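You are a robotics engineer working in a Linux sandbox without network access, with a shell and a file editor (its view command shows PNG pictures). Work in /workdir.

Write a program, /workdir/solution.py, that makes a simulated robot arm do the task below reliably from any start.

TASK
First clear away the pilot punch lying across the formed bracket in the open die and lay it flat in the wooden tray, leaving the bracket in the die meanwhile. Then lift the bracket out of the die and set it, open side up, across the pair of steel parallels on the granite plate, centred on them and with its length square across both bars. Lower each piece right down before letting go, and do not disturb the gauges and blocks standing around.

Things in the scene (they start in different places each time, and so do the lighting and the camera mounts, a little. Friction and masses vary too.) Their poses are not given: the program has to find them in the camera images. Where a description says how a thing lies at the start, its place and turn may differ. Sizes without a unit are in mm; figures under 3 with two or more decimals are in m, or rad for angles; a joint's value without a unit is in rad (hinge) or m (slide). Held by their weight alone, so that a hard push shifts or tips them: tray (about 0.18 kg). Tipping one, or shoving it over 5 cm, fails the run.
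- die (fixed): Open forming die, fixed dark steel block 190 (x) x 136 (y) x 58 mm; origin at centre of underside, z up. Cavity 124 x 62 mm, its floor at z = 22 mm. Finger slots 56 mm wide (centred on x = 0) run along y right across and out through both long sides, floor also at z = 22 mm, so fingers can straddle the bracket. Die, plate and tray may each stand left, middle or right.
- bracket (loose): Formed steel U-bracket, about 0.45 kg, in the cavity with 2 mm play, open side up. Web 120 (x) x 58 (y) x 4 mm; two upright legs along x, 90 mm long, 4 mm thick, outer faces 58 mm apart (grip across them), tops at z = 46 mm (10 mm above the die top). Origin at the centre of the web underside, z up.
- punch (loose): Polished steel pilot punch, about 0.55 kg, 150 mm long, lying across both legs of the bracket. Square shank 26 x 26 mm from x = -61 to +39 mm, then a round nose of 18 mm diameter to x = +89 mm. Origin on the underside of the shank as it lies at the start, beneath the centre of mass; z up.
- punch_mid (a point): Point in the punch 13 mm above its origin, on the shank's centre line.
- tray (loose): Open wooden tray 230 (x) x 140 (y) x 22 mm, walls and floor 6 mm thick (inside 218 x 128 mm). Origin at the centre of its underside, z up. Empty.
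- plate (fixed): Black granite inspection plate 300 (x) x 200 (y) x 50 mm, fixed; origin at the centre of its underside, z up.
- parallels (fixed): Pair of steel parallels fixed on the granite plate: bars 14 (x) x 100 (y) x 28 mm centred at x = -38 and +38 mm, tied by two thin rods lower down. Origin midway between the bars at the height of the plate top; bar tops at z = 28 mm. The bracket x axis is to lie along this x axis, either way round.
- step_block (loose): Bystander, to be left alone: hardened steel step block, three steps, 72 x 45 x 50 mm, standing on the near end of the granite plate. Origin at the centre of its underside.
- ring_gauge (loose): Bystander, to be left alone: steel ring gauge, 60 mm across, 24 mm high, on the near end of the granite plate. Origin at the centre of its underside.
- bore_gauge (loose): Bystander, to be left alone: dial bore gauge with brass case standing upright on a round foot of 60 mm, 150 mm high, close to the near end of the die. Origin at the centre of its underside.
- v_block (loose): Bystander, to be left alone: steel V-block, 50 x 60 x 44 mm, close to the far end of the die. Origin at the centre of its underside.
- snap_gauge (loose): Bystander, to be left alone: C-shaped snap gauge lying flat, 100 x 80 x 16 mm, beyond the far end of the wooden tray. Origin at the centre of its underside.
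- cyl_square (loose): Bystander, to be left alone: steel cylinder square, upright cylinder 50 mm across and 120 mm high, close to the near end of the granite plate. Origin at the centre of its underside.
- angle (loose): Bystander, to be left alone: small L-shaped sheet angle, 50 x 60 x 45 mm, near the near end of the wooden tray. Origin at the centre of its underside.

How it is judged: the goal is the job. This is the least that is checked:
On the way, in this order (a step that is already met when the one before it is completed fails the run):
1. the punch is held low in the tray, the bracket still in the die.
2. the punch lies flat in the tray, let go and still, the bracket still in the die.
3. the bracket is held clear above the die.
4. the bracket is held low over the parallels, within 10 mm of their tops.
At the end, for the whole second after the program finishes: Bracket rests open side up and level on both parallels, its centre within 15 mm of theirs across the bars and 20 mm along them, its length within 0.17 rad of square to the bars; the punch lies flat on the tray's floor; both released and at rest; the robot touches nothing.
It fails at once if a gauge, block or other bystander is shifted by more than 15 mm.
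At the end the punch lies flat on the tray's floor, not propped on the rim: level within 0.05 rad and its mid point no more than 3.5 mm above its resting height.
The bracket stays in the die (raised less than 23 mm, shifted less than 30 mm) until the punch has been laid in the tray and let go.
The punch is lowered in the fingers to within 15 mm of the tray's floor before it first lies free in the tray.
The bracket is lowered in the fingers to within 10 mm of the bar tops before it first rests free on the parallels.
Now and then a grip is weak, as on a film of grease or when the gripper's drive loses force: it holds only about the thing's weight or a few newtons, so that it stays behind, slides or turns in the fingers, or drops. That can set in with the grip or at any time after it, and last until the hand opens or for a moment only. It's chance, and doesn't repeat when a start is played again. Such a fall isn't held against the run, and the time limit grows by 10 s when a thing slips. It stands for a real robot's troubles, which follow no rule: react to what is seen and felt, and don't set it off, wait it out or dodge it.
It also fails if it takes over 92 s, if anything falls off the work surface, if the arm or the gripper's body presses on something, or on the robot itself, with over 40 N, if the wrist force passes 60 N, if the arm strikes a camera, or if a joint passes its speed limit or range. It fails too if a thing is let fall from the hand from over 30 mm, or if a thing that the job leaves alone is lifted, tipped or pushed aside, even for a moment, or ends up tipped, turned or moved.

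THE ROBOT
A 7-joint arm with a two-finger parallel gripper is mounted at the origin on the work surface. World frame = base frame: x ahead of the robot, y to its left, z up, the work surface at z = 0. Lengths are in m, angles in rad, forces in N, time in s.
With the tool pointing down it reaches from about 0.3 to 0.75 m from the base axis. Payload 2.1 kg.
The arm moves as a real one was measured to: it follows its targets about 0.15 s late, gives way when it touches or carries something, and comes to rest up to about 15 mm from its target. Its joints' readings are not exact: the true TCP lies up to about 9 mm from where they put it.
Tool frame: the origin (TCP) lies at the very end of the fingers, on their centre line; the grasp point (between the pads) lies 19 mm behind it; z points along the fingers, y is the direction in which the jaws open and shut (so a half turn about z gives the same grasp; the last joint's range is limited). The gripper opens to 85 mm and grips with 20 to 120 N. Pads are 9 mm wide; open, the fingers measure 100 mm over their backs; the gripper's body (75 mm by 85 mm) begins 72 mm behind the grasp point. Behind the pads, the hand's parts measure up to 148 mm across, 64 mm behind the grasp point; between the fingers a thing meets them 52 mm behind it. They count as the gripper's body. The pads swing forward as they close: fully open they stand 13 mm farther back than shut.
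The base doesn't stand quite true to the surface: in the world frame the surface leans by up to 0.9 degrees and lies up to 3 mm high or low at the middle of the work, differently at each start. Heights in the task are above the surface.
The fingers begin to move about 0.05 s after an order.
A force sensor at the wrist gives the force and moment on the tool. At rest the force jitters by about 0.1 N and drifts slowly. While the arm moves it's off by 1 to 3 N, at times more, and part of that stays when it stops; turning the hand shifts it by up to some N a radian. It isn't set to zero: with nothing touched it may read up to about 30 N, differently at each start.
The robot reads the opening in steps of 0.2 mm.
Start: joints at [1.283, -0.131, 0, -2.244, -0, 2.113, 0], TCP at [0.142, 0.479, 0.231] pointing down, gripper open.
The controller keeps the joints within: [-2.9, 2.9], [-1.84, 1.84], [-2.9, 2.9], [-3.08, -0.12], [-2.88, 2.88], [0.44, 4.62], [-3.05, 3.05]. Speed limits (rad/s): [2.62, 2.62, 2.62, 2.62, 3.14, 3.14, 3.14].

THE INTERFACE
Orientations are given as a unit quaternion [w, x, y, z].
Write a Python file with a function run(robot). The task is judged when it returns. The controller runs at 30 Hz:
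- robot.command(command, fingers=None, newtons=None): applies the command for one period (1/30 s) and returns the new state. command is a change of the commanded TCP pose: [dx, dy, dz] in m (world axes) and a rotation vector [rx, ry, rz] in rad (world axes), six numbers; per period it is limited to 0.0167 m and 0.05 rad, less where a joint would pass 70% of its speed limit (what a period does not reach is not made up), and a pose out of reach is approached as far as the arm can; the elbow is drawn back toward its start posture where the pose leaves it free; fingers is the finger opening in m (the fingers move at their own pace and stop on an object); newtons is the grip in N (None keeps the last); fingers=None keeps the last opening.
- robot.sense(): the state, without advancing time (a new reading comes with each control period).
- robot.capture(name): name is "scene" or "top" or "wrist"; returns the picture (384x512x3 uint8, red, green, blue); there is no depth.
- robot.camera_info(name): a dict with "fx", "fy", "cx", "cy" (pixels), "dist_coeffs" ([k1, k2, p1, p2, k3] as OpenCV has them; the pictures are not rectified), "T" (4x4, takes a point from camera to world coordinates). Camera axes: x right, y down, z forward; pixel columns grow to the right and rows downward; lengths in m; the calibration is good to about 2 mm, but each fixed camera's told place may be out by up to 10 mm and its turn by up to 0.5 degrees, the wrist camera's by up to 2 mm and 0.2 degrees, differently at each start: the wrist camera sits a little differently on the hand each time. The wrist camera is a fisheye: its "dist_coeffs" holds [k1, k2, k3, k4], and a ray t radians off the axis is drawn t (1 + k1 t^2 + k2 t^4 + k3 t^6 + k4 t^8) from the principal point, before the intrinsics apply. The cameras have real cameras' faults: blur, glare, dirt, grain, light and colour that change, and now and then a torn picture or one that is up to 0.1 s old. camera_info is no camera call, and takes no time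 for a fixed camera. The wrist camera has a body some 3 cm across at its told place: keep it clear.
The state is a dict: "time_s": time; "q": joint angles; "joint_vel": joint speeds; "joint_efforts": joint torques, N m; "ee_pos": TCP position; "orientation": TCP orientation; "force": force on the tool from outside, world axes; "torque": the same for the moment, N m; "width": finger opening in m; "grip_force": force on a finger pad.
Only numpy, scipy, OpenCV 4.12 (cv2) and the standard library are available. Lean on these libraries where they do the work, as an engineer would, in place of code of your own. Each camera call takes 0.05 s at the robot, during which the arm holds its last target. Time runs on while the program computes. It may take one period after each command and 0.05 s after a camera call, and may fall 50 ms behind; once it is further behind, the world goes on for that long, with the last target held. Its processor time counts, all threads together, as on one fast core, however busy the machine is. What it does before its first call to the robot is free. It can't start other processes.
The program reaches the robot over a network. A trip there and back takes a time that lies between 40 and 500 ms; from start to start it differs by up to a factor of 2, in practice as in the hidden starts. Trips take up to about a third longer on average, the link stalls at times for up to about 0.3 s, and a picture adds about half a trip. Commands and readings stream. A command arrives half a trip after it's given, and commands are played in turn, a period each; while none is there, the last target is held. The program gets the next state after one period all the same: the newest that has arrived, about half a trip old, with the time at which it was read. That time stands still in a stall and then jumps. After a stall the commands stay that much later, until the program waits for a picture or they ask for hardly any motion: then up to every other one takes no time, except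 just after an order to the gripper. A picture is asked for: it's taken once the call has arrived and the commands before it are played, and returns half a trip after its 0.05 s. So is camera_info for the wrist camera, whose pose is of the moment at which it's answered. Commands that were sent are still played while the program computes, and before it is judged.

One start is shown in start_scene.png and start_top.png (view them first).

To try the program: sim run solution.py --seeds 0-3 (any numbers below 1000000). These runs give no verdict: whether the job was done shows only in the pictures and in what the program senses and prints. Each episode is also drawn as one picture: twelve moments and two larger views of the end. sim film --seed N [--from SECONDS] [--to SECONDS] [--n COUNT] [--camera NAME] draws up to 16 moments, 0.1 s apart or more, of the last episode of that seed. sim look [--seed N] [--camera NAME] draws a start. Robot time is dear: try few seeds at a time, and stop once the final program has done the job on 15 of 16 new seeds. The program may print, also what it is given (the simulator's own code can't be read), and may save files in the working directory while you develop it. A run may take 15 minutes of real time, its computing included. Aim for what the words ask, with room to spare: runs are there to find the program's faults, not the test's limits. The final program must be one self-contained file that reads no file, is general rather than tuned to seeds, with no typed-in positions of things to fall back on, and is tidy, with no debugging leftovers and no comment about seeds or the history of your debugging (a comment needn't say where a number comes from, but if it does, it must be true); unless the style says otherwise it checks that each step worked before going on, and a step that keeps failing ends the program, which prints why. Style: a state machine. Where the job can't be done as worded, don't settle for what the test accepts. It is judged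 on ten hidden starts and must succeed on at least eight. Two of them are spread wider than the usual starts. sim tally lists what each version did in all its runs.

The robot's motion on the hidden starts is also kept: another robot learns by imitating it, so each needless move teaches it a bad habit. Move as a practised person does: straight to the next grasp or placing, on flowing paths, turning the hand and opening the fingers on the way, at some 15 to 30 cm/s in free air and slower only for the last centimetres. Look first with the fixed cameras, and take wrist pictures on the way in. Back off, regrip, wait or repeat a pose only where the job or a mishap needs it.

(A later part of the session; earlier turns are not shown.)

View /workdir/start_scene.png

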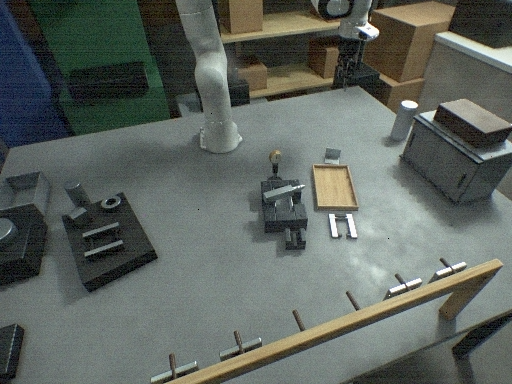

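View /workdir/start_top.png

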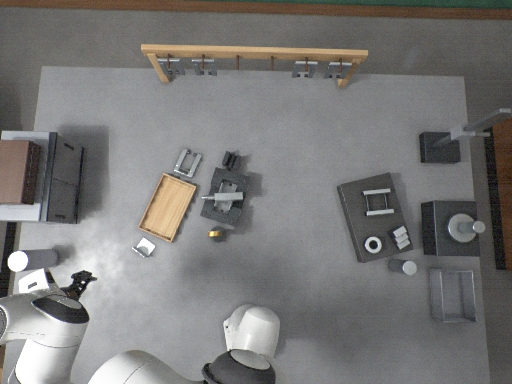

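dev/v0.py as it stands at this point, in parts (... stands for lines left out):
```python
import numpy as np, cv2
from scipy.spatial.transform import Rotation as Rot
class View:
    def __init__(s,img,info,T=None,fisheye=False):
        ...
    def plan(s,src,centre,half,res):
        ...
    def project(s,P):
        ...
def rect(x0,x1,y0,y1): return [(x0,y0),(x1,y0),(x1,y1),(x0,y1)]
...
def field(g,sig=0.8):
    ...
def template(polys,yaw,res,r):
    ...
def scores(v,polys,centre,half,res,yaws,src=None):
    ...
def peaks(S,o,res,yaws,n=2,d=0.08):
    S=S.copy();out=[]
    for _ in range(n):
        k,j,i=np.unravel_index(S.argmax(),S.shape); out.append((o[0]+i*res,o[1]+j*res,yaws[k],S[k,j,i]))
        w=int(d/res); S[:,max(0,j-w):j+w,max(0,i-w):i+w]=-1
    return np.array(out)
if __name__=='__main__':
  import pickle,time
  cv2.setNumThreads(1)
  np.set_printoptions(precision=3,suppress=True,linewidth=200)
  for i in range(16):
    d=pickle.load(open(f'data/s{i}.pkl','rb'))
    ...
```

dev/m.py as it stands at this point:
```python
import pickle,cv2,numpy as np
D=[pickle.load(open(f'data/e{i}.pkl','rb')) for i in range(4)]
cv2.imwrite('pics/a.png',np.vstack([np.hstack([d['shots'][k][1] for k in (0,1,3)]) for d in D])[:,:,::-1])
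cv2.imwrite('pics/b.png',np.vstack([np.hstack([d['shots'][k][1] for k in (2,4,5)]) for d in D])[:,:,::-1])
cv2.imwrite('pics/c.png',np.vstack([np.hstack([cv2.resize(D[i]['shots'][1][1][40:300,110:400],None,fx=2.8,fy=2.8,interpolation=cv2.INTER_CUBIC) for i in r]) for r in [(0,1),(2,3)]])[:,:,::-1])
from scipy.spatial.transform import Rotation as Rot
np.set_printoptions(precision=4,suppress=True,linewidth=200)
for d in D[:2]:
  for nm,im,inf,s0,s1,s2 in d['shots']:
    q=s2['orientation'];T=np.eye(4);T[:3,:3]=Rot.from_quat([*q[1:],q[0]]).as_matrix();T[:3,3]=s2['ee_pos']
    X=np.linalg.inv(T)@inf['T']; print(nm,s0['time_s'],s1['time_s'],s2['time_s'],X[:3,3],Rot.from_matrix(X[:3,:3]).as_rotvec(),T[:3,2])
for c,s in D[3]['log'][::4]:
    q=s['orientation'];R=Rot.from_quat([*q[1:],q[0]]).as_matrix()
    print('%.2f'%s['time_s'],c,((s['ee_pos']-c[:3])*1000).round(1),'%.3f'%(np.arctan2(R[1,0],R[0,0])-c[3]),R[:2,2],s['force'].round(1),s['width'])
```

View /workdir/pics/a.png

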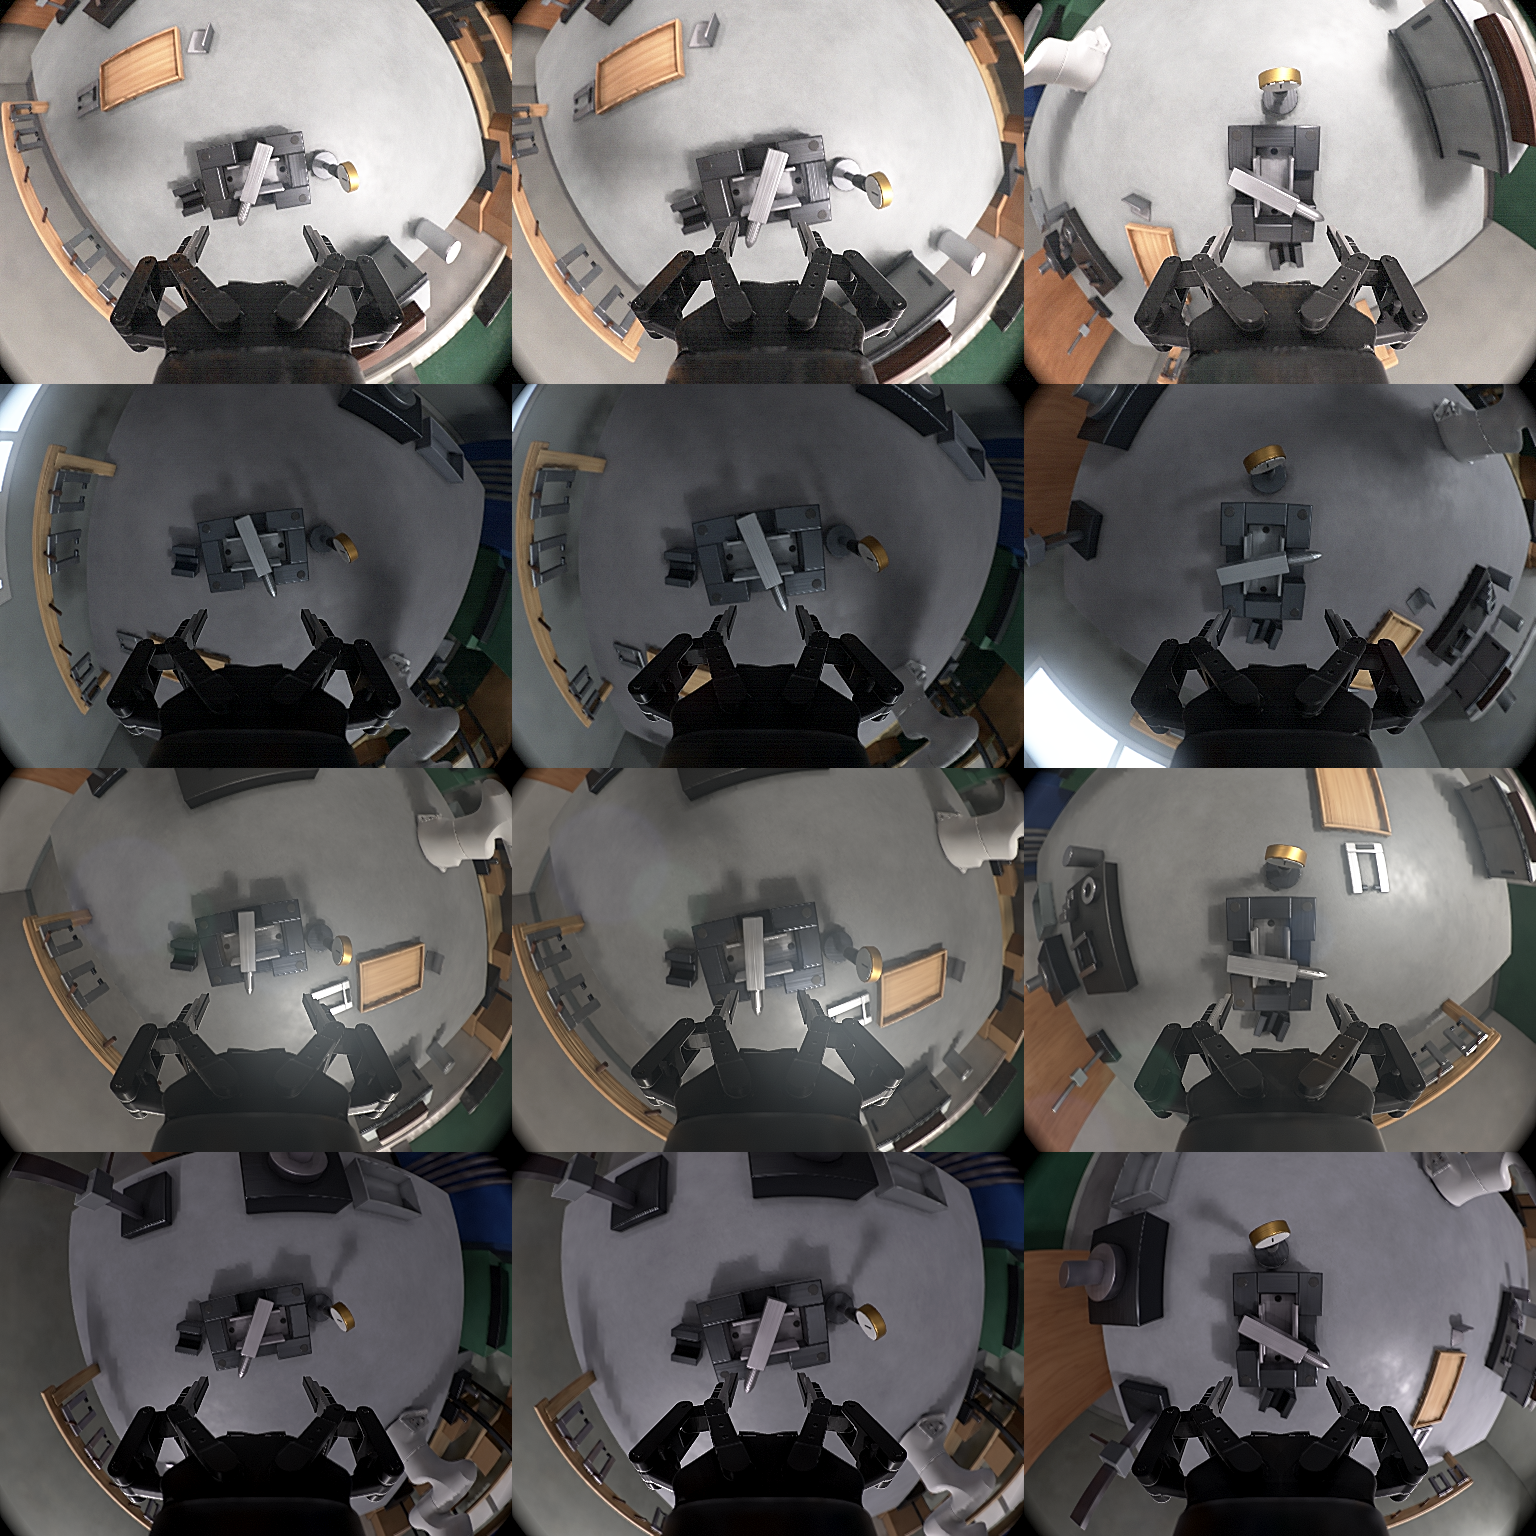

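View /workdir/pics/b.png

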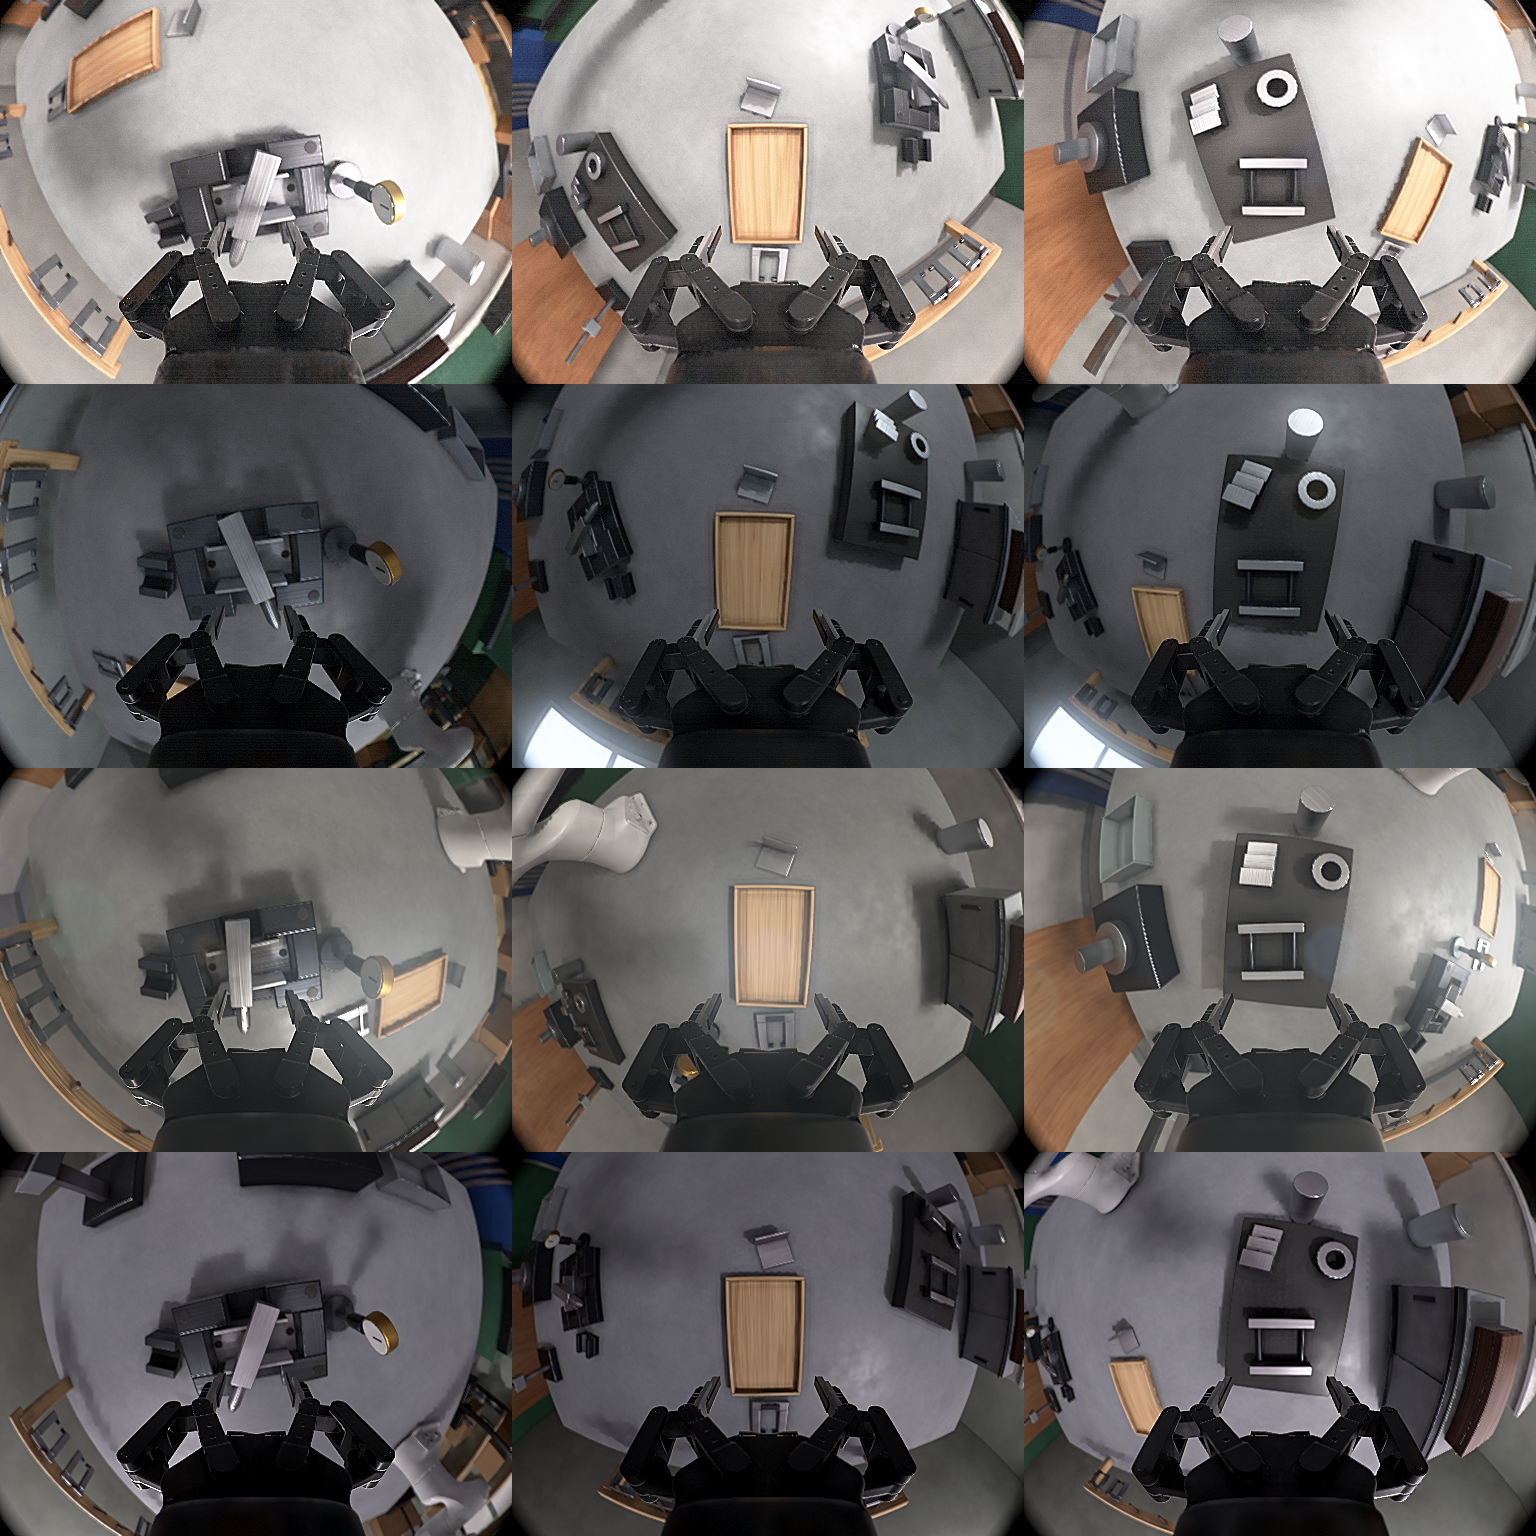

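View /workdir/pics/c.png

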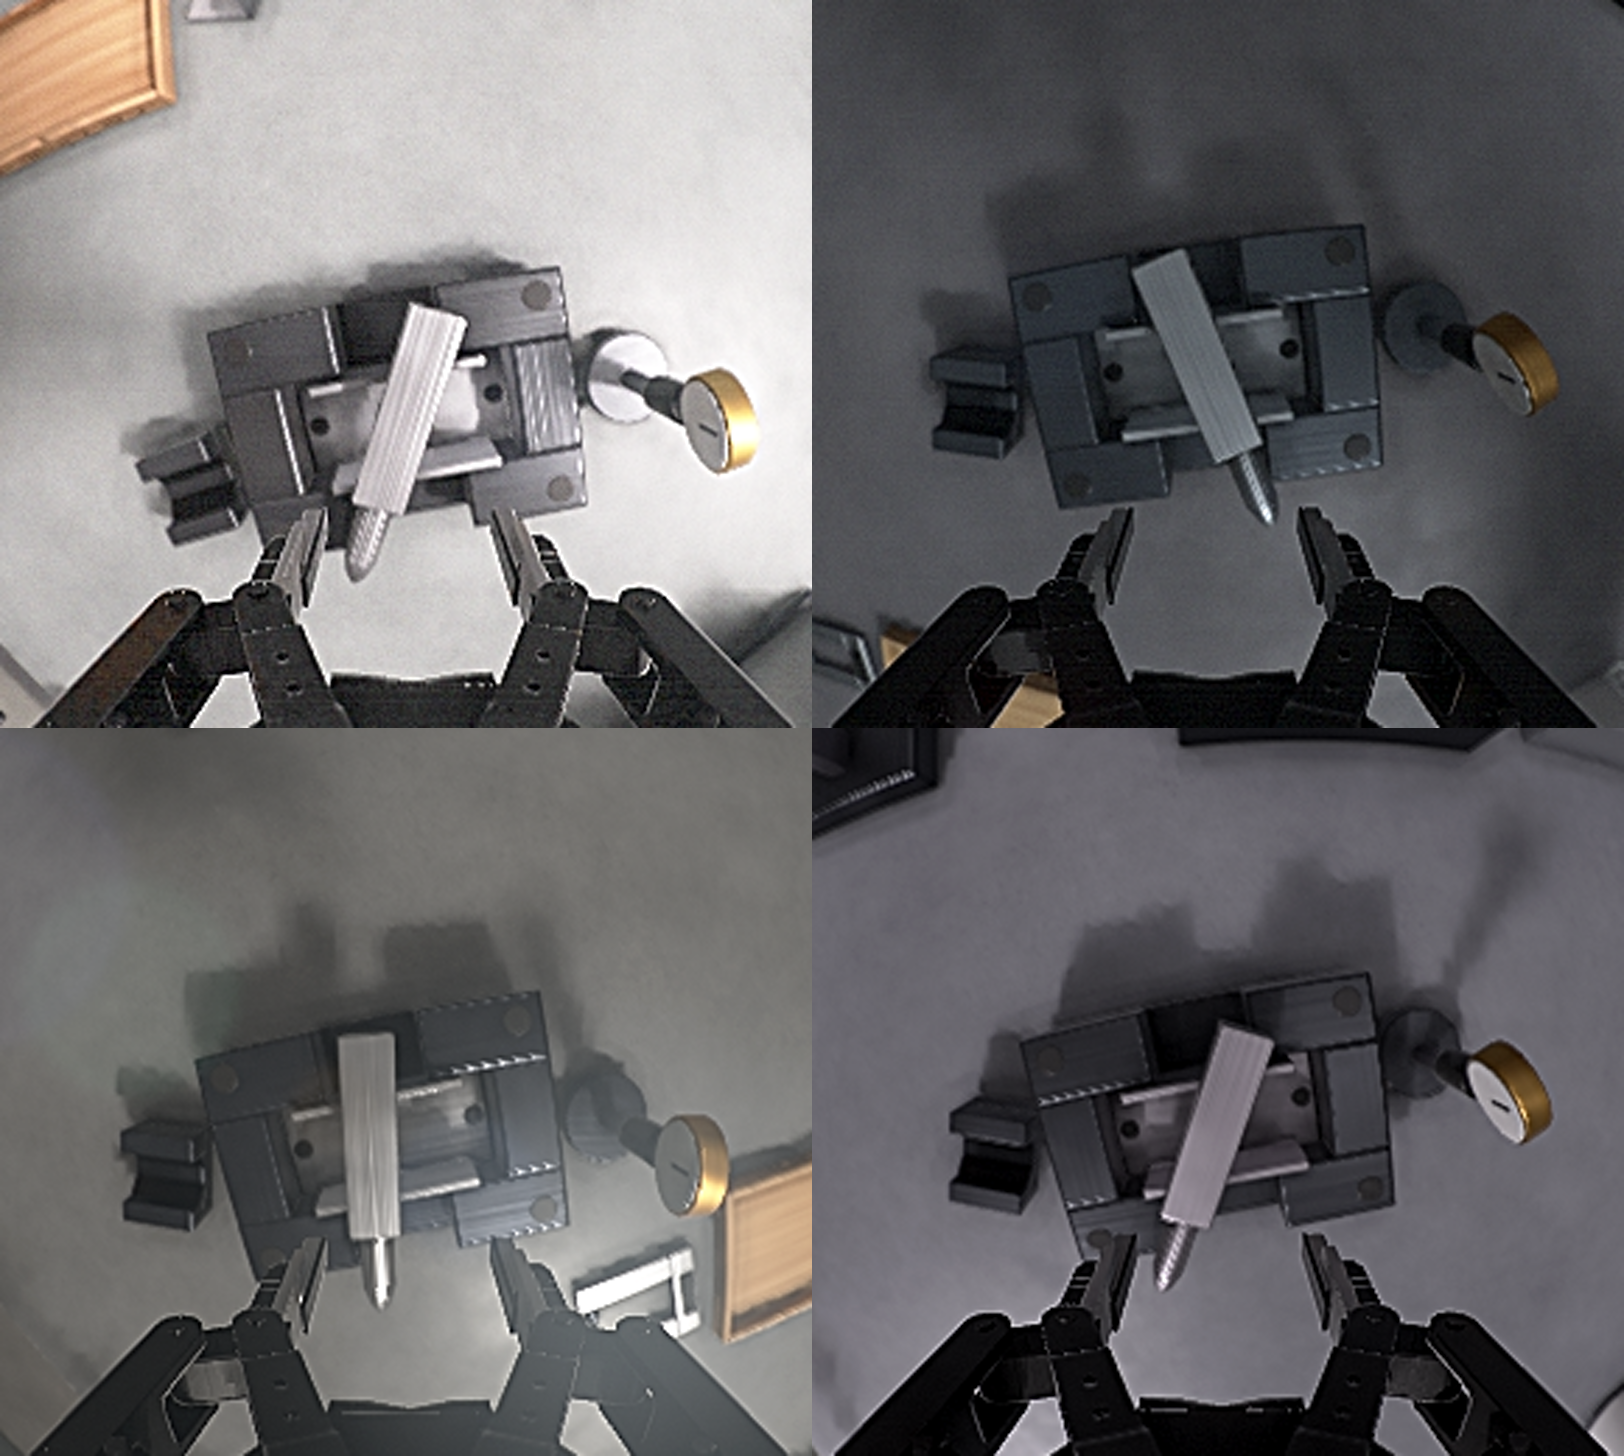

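```bash
cd /workdir; cat > dev/vis.py <<'E'
import itertools
from collections import deque, namedtuple

import cv2
import numpy as np
from scipy.ndimage import maximum_filter1d
from scipy.spatial.transform import Rotation

cv2.setNumThreads(1)
MM = 1e-3


# ---------------------------------------------------------------- poses (4x4 matrices)

def pose(x=0.0, y=0.0, z=0.0, yaw=0.0):
    c, s = np.cos(yaw), np.sin(yaw)
    return np.array([[c, -s, 0, x], [s, c, 0, y], [0, 0, 1, z], [0, 0, 0, 1.0]])


def nudged(T, step):
    """T shifted by step[:3] and turned about its own origin by step[3:] (world axes)."""
    out = T.copy()
    out[:3, :3] = Rotation.from_rotvec(step[3:]).as_matrix() @ T[:3, :3]
    out[:3, 3] += step[:3]
    return out


def apply(T, points):
    return points @ T[:3, :3].T + T[:3, 3]


def inverse(T):
    return np.linalg.inv(T)


def yaw_of(T):
    return np.arctan2(T[1, 0], T[0, 0])


def tilt_of(T):
    return np.arccos(np.clip(T[2, 2], -1, 1))


def wrap(angle, period=2 * np.pi):
    return (angle + period / 2) % period - period / 2


# ---------------------------------------------------------------- shapes

class Shape:
    """A rigid thing as a union of boxes (x0, x1, y0, y1, z0, z1 in mm).

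    `edges` holds its creases, cut into short stretches of five points each; `levels` are the
    heights of the faces whose outlines show from above.
    """

    def __init__(self, boxes, levels=(), stretch=18):
        boxes = np.array(boxes, float).reshape(-1, 3, 2)
        self.low, self.high = boxes[..., 0] * MM, boxes[..., 1] * MM
        self.levels = [level * MM for level in levels]
        edges = {}
        for box, axis in itertools.product(boxes if levels else [], range(3)):
            u, v = (axis + 1) % 3, (axis + 2) % 3
            length = np.ptp(box[axis])
            if length < 8:
                continue
            around = np.zeros((4, 3))
            around[:, [u, v]] = [(-0.2, -0.2), (-0.2, 0.2), (0.2, -0.2), (0.2, 0.2)]
            count = int(np.ceil(length / stretch))
            along = box[axis, 0] + (np.arange(5 * count) + 0.5) * length / (5 * count)
            for a, b, run in itertools.product(box[u], box[v], along.reshape(count, 5)):
                points = np.empty((5, 3))
                points[:, axis], points[:, u], points[:, v] = run, a, b
                probes = (points[:, None] + around)[:, :, None]
                solid = ((probes > boxes[..., 0]) & (probes < boxes[..., 1])).all(3).any(2)
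                if (solid.sum(1) % 2 == 1).all():
                    edges[tuple(np.round(points[2]))] = points * MM
        self.edges = np.array(list(edges.values()))

    def hides(self, T, points, eye):
        """Which of the world points this shape, at pose T, hides from the eye."""
        back = inverse(T)
        start = apply(back, points)[..., None, :]
        ray = apply(back, eye) - start
        ray[np.abs(ray) < 1e-9] = 1e-9
        t0, t1 = (self.low + 0.3 * MM - start) / ray, (self.high - 0.3 * MM - start) / ray
        enter, leave = np.minimum(t0, t1).max(-1), np.maximum(t0, t1).min(-1)
        return (np.maximum(enter, 0) < np.minimum(leave, 1)).any(-1)

    def outline(self, level, yaw, cell, radius):
        """Template of the edges at one level; a cell holds (cos, sin) of twice their direction."""
        flat = self.edges[np.abs(self.edges[:, :, 2] - level).max(1) < 0.3 * MM]
        flat = apply(pose(yaw=yaw), flat)
        dx, dy, _ = (flat[:, -1] - flat[:, 0]).T
        twice = 2 * np.arctan2(dy, dx)
        i, j, _ = np.round(flat / cell).astype(int).T + radius
        template = np.zeros((2 * radius + 1, 2 * radius + 1, 2), np.float32)
        np.add.at(template, (j, i), np.column_stack([np.cos(twice), np.sin(twice)]))
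        return template / i.size


def mirrored(box, axes):
    """The box and its mirror images in the given axes (0 for x, 1 for y)."""
    boxes = [np.array(box, float).reshape(3, 2)]
    for axis in axes:
        sign = np.where(np.arange(3) == axis, -1, 1)[:, None]
        boxes += [np.sort(b * sign) for b in boxes]
    return [b.ravel() for b in boxes]


DIE = Shape([(-95, 95, -68, 68, 0, 22), *mirrored((28, 95, 31, 68, 22, 58), (0, 1)),
             *mirrored((62, 95, -31, 31, 22, 58), (0,))], levels=[58])
BRACKET = Shape([(-60, 60, -29, 29, 0, 4), *mirrored((-45, 45, 25, 29, 4, 46), (1,))],
                levels=[46, 4], stretch=15)
PUNCH = Shape([(-61, 39, -13, 13, 0, 26), (39, 72, -9, 9, 12.8, 13.2)], levels=[26], stretch=13)
TRAY = Shape([(-115, 115, -70, 70, 0, 6), *mirrored((-115, 115, 64, 70, 6, 22), (1,)),
              *mirrored((109, 115, -64, 64, 6, 22), (0,))], levels=[22], stretch=30)
PLATE = Shape([(-150, 150, -100, 100, 0, 50)], levels=[50], stretch=30)
PARALLELS = Shape(mirrored((31, 45, -50, 50, 0, 28), (0,)), levels=[28], stretch=15)


def hand_shape(opening):
    """What the hand covers in the wrist picture, in the tool frame."""
    half = opening / MM / 2
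    return Shape([*mirrored((-9, 9, half - 1, half + 12, -50, 0), (1,)),
                  *mirrored((-20, 20, half - 6, half + 36, -100, -42), (1,)),
                  (-40, 40, -45, 45, -160, -88)])


# ---------------------------------------------------------------- vision

Fit = namedtuple("Fit", "pose score")


class View:
    """One picture with its camera model, and the things known to block its view."""

    def __init__(self, picture, info, T, fisheye=False, blockers=()):
        self.picture, self.T, self.blockers = picture, T, list(blockers)
        self.lens = cv2.fisheye if fisheye else cv2
        self.K = np.array([[info["fx"], 0, info["cx"]], [0, info["fy"], info["cy"]], [0, 0, 1]])
        self.D = np.asarray(info["dist_coeffs"], float)
        grey = cv2.cvtColor(picture, cv2.COLOR_RGB2GRAY).astype(np.float32)
        self.shade = cv2.GaussianBlur(np.log(grey + 20), (0, 0), 0.7)

    def warmth(self):
        """The same view, showing how orange things are in place of how bright."""
        view = copy.copy(self)
        rgb = cv2.GaussianBlur(self.picture.astype(np.float32), (0, 0), 0.7)
        view.shade = 3 * (rgb[..., 0] - rgb[..., 2]) / (rgb.sum(2) + 60)
        return view

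    def project(self, points):
        local = apply(inverse(self.T), points).reshape(-1, 1, 3)
        pixels = self.lens.projectPoints(local, np.zeros(3), np.zeros(3), self.K, self.D)[0]
        return pixels.reshape(*points.shape[:-1], 2)

    def plan_edges(self, corner, cell, size):
        """Edge directions on a level plane seen from straight above, coded as in `outline`."""
        plane = self.T[:3, :3].T @ np.column_stack([(cell, 0, 0), (0, cell, 0),
                                                    corner - self.T[:3, 3]])
        maps = self.lens.initUndistortRectifyMap(self.K, self.D, np.linalg.inv(plane), np.eye(3),
                                                 size, cv2.CV_32FC1)
        plan = cv2.remap(self.shade, *maps, cv2.INTER_LINEAR, borderMode=cv2.BORDER_REPLICATE)
        plan = cv2.GaussianBlur(plan, (0, 0), 0.6)
        gx, gy = cv2.Sobel(plan, -1, 1, 0) / 8, cv2.Sobel(plan, -1, 0, 1) / 8
        power = gx * gx + gy * gy
        floor = 6 * np.median(power) + 0.02 ** 2
        return np.dstack([gy * gy - gx * gx, -2 * gx * gy]) / (power + floor)[..., None]

    def edge_offsets(self, shape, T, others, reach):
        """For each visible stretch of the shape's edges: the edges in the picture within `reach`
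        pixels across it (offsets, strengths), and its own offset's Jacobian for `nudged`."""
        points = apply(T, shape.edges)
        seen = apply(inverse(self.T), points[:, 2])[:, 2] > 0.02
        for body, at in [(shape, T), *others, *self.blockers]:
            seen[seen] = ~body.hides(at, points[seen][:, ::4], self.T[:3, 3]).any(1)
        points = points[seen]
        if len(points):
            pixels = self.project(points)
            run = pixels[:, -1] - pixels[:, 0]
            length = np.linalg.norm(run, axis=1)
            keep = (length > 1.5) & ((pixels > 4) & (pixels < (507, 379))).all((1, 2))
            points, pixels, run = points[keep], pixels[keep], run[keep] / length[keep, None]
        if not len(points):
            return np.zeros((0, PEAKS)), np.zeros((0, PEAKS)), np.zeros((0, 6))
        normal = run[:, ::-1] * (-1, 1)

        middle = points[:, 2]
        moved = self.project(middle[:, None] + 1e-4 * np.eye(3)) - pixels[:, 2:3]
        shift = np.einsum("nak,nk->na", moved, normal) / 1e-4
        jacobian = np.hstack([shift, np.cross(middle - T[:3, 3], shift)])

        across = np.arange(-reach - 1, reach + 1.1, 0.5)
        grid = (pixels[:, :, None] + across[:, None] * normal[:, None, None]).astype(np.float32)
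        profile = cv2.remap(self.shade, grid.reshape(-1, len(across), 2), None, cv2.INTER_LINEAR,
                            borderMode=cv2.BORDER_REPLICATE).reshape(len(points), 5, -1).mean(1)
        slope = np.abs(profile[:, 2:] - profile[:, :-2])
        left, mid, right = slope[:, :-2], slope[:, 1:-1], slope[:, 2:]
        # A weak peak beside a strong one is the halo of the camera's sharpening.
        peak = (mid > left) & (mid >= right) & (mid > 0.4 * maximum_filter1d(mid, 11, axis=1))
        offset = across[2:-2] + 0.25 * (right - left) / np.maximum(2 * mid - left - right, 1e-6)
        strength = peak * mid ** 2 / (mid ** 2 + 0.04 ** 2)
        best = np.argsort(-strength, axis=1)[:, :PEAKS]
        return np.take_along_axis(offset, best, 1), np.take_along_axis(strength, best, 1), jacobian


PEAKS = 8


def scan(views, shape, centre, half, cell, yaws, count=1, avoid=(), slack=0.0):
    """Best level poses of a shape within `half` of `centre`, by matching its outline.

    Views after the first may disagree with it by `slack`; `avoid` lists (point, radius).
    """
    radius = int(np.linalg.norm(shape.edges[..., :2], axis=2).max() / cell) + 2
    nx, ny = (2 * np.round(np.asarray(half) / cell).astype(int) + 1).tolist()
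    xs, ys = (c + cell * (np.arange(n) - n // 2) for c, n in zip(centre, (nx, ny)))
    spread = np.ones((2 * int(slack / cell) + 1,) * 2, np.uint8)
    score = np.zeros((len(yaws), ny, nx), np.float32)
    for level in shape.levels:
        corner = np.array([xs[0] - radius * cell, ys[0] - radius * cell, centre[2] + level])
        plans = [v.plan_edges(corner, cell, (nx + 2 * radius, ny + 2 * radius)) for v in views]
        for k, yaw in enumerate(yaws):
            template = shape.outline(level, yaw, cell, radius)
            for n, plan in enumerate(plans):
                match = cv2.matchTemplate(plan, template, cv2.TM_CCORR)
                score[k] += cv2.dilate(match, spread) if n else match
    score /= len(views) * len(shape.levels)
    for point, distance in avoid:
        score[:, np.hypot(xs - point[0], ys[:, None] - point[1]) < distance] = -1
    found = []
    for _ in range(count):
        k, j, i = np.unravel_index(score.argmax(), score.shape)
        found.append(Fit(pose(xs[i], ys[j], centre[2], yaws[k]), float(score[k, j, i])))
        near = np.hypot(xs - xs[i], ys[:, None] - ys[j]) < 0.02
        score[(np.abs(wrap(yaws - yaws[k], np.pi)) < 0.3)[:, None, None] & near] = -1
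    return found


def fit(views, shape, T, span, others=()):
    """Fit a shape's edges to the views, starting from pose T.

    `span` says how far each of the six coordinates of `nudged` may be out. A vote over that
    range picks the basin, robust Gauss-Newton steps then settle in it. The score is the share of
    the visible edges found in the pictures.
    """
    span = np.asarray(span, float)

    def measure(at, reach):
        parts = [view.edge_offsets(shape, at, others, reach) for view in views]
        return [np.concatenate(column) for column in zip(*parts)]

    def support(offset, strength, shift, sigma):
        return strength * np.exp(-0.5 * ((offset - shift[..., None]) / sigma) ** 2)

    jacobian = measure(T, 3)[2]
    if len(jacobian) < 8:
        return Fit(T, 0.0)
    swing = np.percentile(np.abs(jacobian), 80, axis=0) * span
    steps = np.round(swing / 1.8).astype(int)
    while np.prod(2 * steps + 1) > 6000:
        steps[np.argmin(np.where(steps > 0, swing / np.maximum(steps, 1), np.inf))] -= 1
    total = np.zeros(6)
    if steps.any():
        reach = int(min(np.linalg.norm(swing) + 3, 30))
        offset, strength, jacobian = measure(T, reach)
        table = support(offset[:, None], strength[:, None], np.arange(-reach - 3, reach + 4), 1.3)
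        axes = [np.arange(-n, n + 1) * s / max(n, 1) for n, s in zip(steps, span)]
        trials = np.stack(np.meshgrid(*axes), -1).reshape(-1, 6)
        column = np.clip(np.round(trials @ jacobian.T).astype(int) + reach + 3, 0, 2 * reach + 6)
        votes = table.max(2)[np.arange(len(jacobian)), column].mean(1)
        total = trials[np.argmax(votes - 0.01 * ((trials / span) ** 2).sum(1))]

    prior = np.diag(1 / span ** 2)
    for sigma in (1.8, 1.2, 0.8):
        offset, strength, jacobian = measure(nudged(T, total), 5)
        if len(jacobian) < 8:
            return Fit(T, 0.0)
        rows, step = np.arange(len(jacobian)), np.zeros(6)
        for _ in range(5):
            weight = support(offset, strength, jacobian @ step, sigma)
            pick = weight.argmax(1)
            weighted = jacobian.T * weight[rows, pick]
            step = np.linalg.solve(weighted @ jacobian + prior,
                                   weighted @ offset[rows, pick] - prior @ total)
        total = total + step
    return Fit(nudged(T, total), float(support(offset, strength, jacobian @ step, 0.8).max(1).mean()))


def best(fits):
    return max(fits, key=lambda f: f.score)
E
sed -i '1a import copy' dev/vis.py
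cat > dev/t1.py <<'E'
import sys; sys.path.insert(0,'dev')
from vis import *
import pickle,time
np.set_printoptions(precision=3,suppress=True,linewidth=200)
def P(f): return '(%.3f %.3f %.3f y%.2f t%.2f s%.2f)'%(*f.pose[:3,3],yaw_of(f.pose),tilt_of(f.pose),f.score)
def draw(v,items,sc=3,others=True):
    im=cv2.resize(v.picture,None,fx=sc,fy=sc,interpolation=cv2.INTER_CUBIC)
    for sh,T in items:
        pts=apply(T,sh.edges).reshape(-1,3); ok=np.ones(len(pts),bool)
        for b,at in list(items)+v.blockers: ok&=~b.hides(at,pts,v.T[:3,3])
        if ok.any():
          for u in v.project(pts[ok]): cv2.circle(im,tuple(np.round((u+.5)*sc-.5).astype(int).tolist()),1,(0,255,0) if sh in(PUNCH,BRACKET) else (255,0,0),-1)
    return im
def survey(V):
    top,scene=V
    H=np.radians(np.arange(-90,90,5.)); C=(.5,0,0); half=(.3,.58); cell=.005
    FL=(.008,.008,.002,.005,.005,.06); SC=(.025,.025,.002,.005,.005,.06)
    pl=scan([top],PLATE,C,half,cell,H,2); plate=fit([top],PLATE,pl[0].pose,FL)
    tr=scan([top.warmth()],TRAY,C,half,cell,H,2); tray=fit([top.warmth()],TRAY,tr[0].pose,FL)
    av=[(plate.pose[:3,3],.16),(tray.pose[:3,3],.13)]
    ds=scan(V,DIE,C,half,cell,H,4,av,.02)
    dd=[]
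    for c in ds:
        a=fit([top],DIE,c.pose,(.02,.02,.002,.005,.005,.06)); b=fit([scene],DIE,a.pose,SC); dd.append(Fit(a.pose,(a.score+b.score)/2))
    die=best(dd)
    bs=scan([top],PARALLELS,plate.pose[:3,3]+(0,0,.05),(.11,.11),.004,H,2); bars=fit([top],PARALLELS,bs[0].pose,FL)
    ps=scan([top],PUNCH,die.pose[:3,3]+(0,0,.068),(.045,.045),.003,H,3)
    pp=[fit([top],PUNCH,c.pose@h,FL) for c in ps for h in(np.eye(4),pose(-.022,0,0,np.pi))]
    punch=best(pp)
    inf=f' pl {P(plate)} {pl[0].score:.2f}/{pl[1].score:.2f} tr {P(tray)} {tr[0].score:.2f} bars {P(bars)} {bs[0].score:.2f}/{bs[1].score:.2f}\n   die {P(die)} {np.array([c.score for c in ds])} {np.array([c.score for c in dd])} pu {P(Fit(inverse(die.pose)@punch.pose,punch.score))} {np.array([c.score for c in pp])}'
    return plate,tray,die,bars,punch,inf
if __name__=='__main__':
  ims=[]
  for i in range(16):
    d=pickle.load(open(f'data/s{i}.pkl','rb'))
    V=[View(d[c][0],d[c+'_info'],d[c+'_info']['T']) for c in['top','scene']]
    t=time.time(); plate,tray,die,bars,punch,inf=survey(V); print(i,'%.2f'%(time.time()-t),inf)
    im=draw(V[0],[(DIE,die.pose),(PUNCH,punch.pose)],4); u=(V[0].project(die.pose[:3,3][None])[0]*4).astype(int)
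    ims.append(im[u[1]-180:u[1]+180,u[0]-180:u[0]+180])
  cv2.imwrite('pics/a.png',np.vstack([np.hstack(ims[r*4:r*4+4]) for r in range(4)])[:,:,::-1])
E
python3 dev/t1.py
```

View /workdir/pics/a.png

```text
0 0.85  pl (0.459 -0.405 -0.001 y0.13 t0.00 s0.69) 0.72/0.48 tr (0.598 -0.063 0.001 y-0.51 t0.00 s0.37) 0.85 bars (0.515 -0.389 0.049 y-0.16 t0.00 s0.71) 0.84/0.59
   die (0.544 0.310 0.000 y-0.49 t0.00 s0.56) [0.327 0.258 0.248 0.245] [0.563 0.562 0.325 0.564] pu (0.002 -0.000 0.068 y1.10 t0.00 s0.73) [0.729 0.664 0.453 0.377 0.492 0.505]
1 0.86  pl (0.388 0.377 -0.001 y-0.06 t0.00 s0.76) 0.69/0.58 tr (0.610 0.120 0.001 y0.04 t0.00 s0.43) 0.91 bars (0.452 0.375 0.050 y0.04 t0.00 s0.80) 0.80/0.60
   die (0.527 -0.250 0.000 y0.44 t0.00 s0.61) [0.401 0.272 0.235 0.224] [0.606 0.423 0.285 0.607] pu (-0.003 -0.006 0.068 y1.82 t0.00 s0.82) [0.702 0.819 0.697 0.526 0.634 0.651]
2 0.85  pl (0.395 -0.417 -0.001 y-0.27 t0.00 s0.76) 0.75/0.62 tr (0.367 0.243 0.000 y-0.35 t0.00 s0.42) 0.85 bars (0.433 -0.445 0.049 y-0.12 t0.00 s0.79) 0.79/0.54
   die (0.622 -0.034 0.000 y-0.41 t0.00 s0.66) [0.463 0.314 0.304 0.29 ] [0.659 0.425 0.525 0.663] pu (0.008 -0.002 0.068 y1.39 t0.00 s0.70) [0.704 0.615 0.495 0.501 0.465 0.457]
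3 0.86  pl (0.395 0.440 -0.001 y-0.20 t0.00 s0.75) 0.73/0.53 tr (0.594 0.039 0.000 y0.01 t0.00 s0.53) 0.90 bars (0.450 0.422 0.049 y-0.08 t0.00 s0.87) 0.81/0.58
   die (0.464 -0.435 0.000 y0.09 t0.00 s0.63) [0.463 0.367 0.288 0.264] [0.624 0.625 0.633 0.625] pu (0.005 0.002 0.068 y1.06 t0.00 s0.64) [0.643 0.543 0.576 0.521 0.635 0.506]
4 0.81  pl (0.461 -0.242 0.000 y-0.19 t0.00 s0.58) 0.78/0.65 tr (0.384 0.329 0.001 y-0.03 t0.00 s0.52) 0.92 bars (0.504 -0.255 0.050 y0.15 t0.00 s0.84) 0.83/0.76
   die (0.553 0.114 -0.000 y-0.43 t0.00 s0.65) [0.501 0.367 0.341 0.332] [0.652 0.654 0.653 0.649] pu (0.018 -0.004 0.068 y1.77 t0.00 s0.75) [0.747 0.664 0.557 0.55  0.679 0.501]
5 0.84  pl (0.617 -0.077 -0.000 y-0.28 t0.00 s0.67) 0.83/0.58 tr (0.472 -0.363 0.001 y-0.27 t0.00 s0.42) 0.89 bars (0.659 -0.077 0.049 y-0.28 t0.00 s0.68) 0.85/0.59
   die (0.372 0.434 -0.000 y-0.22 t0.00 s0.69) [0.478 0.367 0.297 0.279] [0.692 0.549 0.236 0.692] pu (0.001 0.001 0.068 y1.61 t0.00 s0.77) [0.765 0.697 0.68  0.501 0.586 0.535]
6 0.85  pl (0.603 0.010 -0.001 y-0.10 t0.00 s0.78) 0.89/0.64 tr (0.498 -0.261 0.001 y0.36 t0.00 s0.33) 0.81 bars (0.657 -0.004 0.049 y0.21 t0.00 s0.71) 0.80/0.58
   die (0.413 0.322 -0.000 y-0.13 t0.00 s0.65) [0.402 0.291 0.267 0.263] [0.642 0.646 0.642 0.646] pu (0.014 -0.002 0.068 y1.21 t0.00 s0.76) [0.539 0.434 0.759 0.747 0.379 0.46 ]
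7 0.83  pl (0.433 -0.399 -0.001 y0.19 t0.00 s0.62) 0.76/0.54 tr (0.472 0.132 0.000 y-0.21 t0.00 s0.51) 0.86 bars (0.486 -0.389 0.049 y-0.19 t0.00 s0.70) 0.85/0.62
   die (0.509 0.392 0.000 y-0.27 t0.00 s0.64) [0.443 0.323 0.279 0.266] [0.637 0.508 0.638 0.636] pu (0.011 0.001 0.068 y1.30 t0.00 s0.82) [0.818 0.77  0.63  0.597 0.454 0.41 ]
8 0.82  pl (0.436 0.244 -0.000 y-0.08 t0.00 s0.74) 0.83/0.66 tr (0.376 -0.391 0.000 y-0.24 t0.00 s0.39) 0.84 bars (0.488 0.246 0.050 y-0.37 t0.00 s0.92) 0.86/0.58
   die (0.545 -0.063 -0.000 y0.29 t0.00 s0.63) [0.412 0.329 0.246 0.243] [0.63  0.628 0.625 0.632] pu (0.004 -0.001 0.068 y1.98 t0.00 s0.77) [0.714 0.774 0.644 0.711 0.564 0.515]
9 0.84  pl (0.440 -0.277 -0.000 y0.25 t0.00 s0.73) 0.79/0.55 tr (0.625 0.004 0.000 y-0.43 t0.00 s0.50) 0.73 bars (0.487 -0.259 0.050 y0.49 t0.00 s0.93) 0.81/0.56
   die (0.471 0.377 -0.000 y0.27 t0.00 s0.71) [0.503 0.416 0.363 0.345] [0.706 0.707 0.707 0.584] pu (-0.001 -0.021 0.068 y-1.30 t0.00 s0.68) [0.678 0.659 0.517 0.433 0.541 0.571]
10 0.82  pl (0.534 -0.275 -0.001 y0.20 t0.00 s0.77) 0.83/0.56 tr (0.540 0.069 0.001 y-0.17 t0.00 s0.43) 0.92 bars (0.595 -0.283 0.049 y0.50 t0.00 s0.90) 0.85/0.53
   die (0.515 0.392 0.000 y-0.36 t0.00 s0.69) [0.419 0.309 0.284 0.277] [0.689 0.688 0.69  0.54 ] pu (0.010 -0.005 0.068 y1.32 t0.00 s0.79) [0.791 0.686 0.477 0.391 0.626 0.572]
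11 0.81  pl (0.360 0.436 -0.001 y-0.22 t0.00 s0.66) 0.64/0.47 tr (0.349 -0.272 0.000 y0.01 t0.00 s0.35) 0.60 bars (0.401 0.426 0.049 y-0.55 t0.00 s0.85) 0.82/0.57
   die (0.483 -0.098 0.000 y-0.47 t0.00 s0.61) [0.406 0.266 0.258 0.258] [0.61  0.612 0.61  0.608] pu (0.002 0.003 0.068 y2.06 t0.00 s0.75) [0.689 0.755 0.734 0.679 0.485 0.56 ]
12 0.80  pl (0.495 -0.331 -0.001 y-0.24 t0.00 s0.51) 0.62/0.52 tr (0.497 0.134 0.000 y0.04 t0.00 s0.48) 0.90 bars (0.543 -0.326 0.049 y-0.02 t0.00 s0.74) 0.82/0.58
   die (0.581 0.373 0.000 y-0.33 t0.00 s0.60) [0.404 0.329 0.291 0.288] [0.603 0.603 0.603 0.313] pu (0.017 -0.002 0.068 y1.73 t0.00 s0.68) [0.681 0.675 0.58  0.518 0.647 0.679]
13 0.82  pl (0.409 -0.249 -0.000 y-0.30 t0.00 s0.78) 0.81/0.53 tr (0.588 -0.020 0.001 y0.32 t0.00 s0.39) 0.82 bars (0.447 -0.277 0.050 y-0.12 t0.00 s0.85) 0.82/0.61
   die (0.480 0.263 0.001 y-0.24 t0.00 s0.64) [0.416 0.369 0.318 0.285] [0.641 0.641 0.641 0.586] pu (-0.021 -0.019 0.068 y-1.82 t0.00 s0.82) [0.797 0.818 0.653 0.601 0.492 0.579]
14 0.83  pl (0.367 0.458 -0.001 y0.14 t0.00 s0.68) 0.61/0.50 tr (0.602 0.121 0.000 y-0.43 t0.00 s0.46) 0.87 bars (0.428 0.481 0.049 y0.34 t0.00 s0.73) 0.85/0.60
   die (0.577 -0.385 0.000 y0.36 t0.00 s0.71) [0.559 0.409 0.385 0.359] [0.706 0.702 0.705 0.706] pu (0.018 -0.002 0.068 y1.97 t0.00 s0.75) [0.665 0.749 0.665 0.749 0.595 0.71 ]
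15 0.88  pl (0.385 0.321 0.000 y-0.09 t0.00 s0.71) 0.66/0.55 tr (0.361 -0.315 0.000 y0.36 t0.00 s0.41) 0.86 bars (0.444 0.301 0.050 y-0.43 t0.00 s0.94) 0.88/0.72
   die (0.677 -0.013 -0.000 y-0.45 t0.00 s0.68) [0.5   0.359 0.346 0.309] [0.681 0.679 0.681 0.68 ] pu (-0.011 0.001 0.068 y1.40 t0.00 s0.68) [0.676 0.616 0.484 0.449 0.504 0.522]
```

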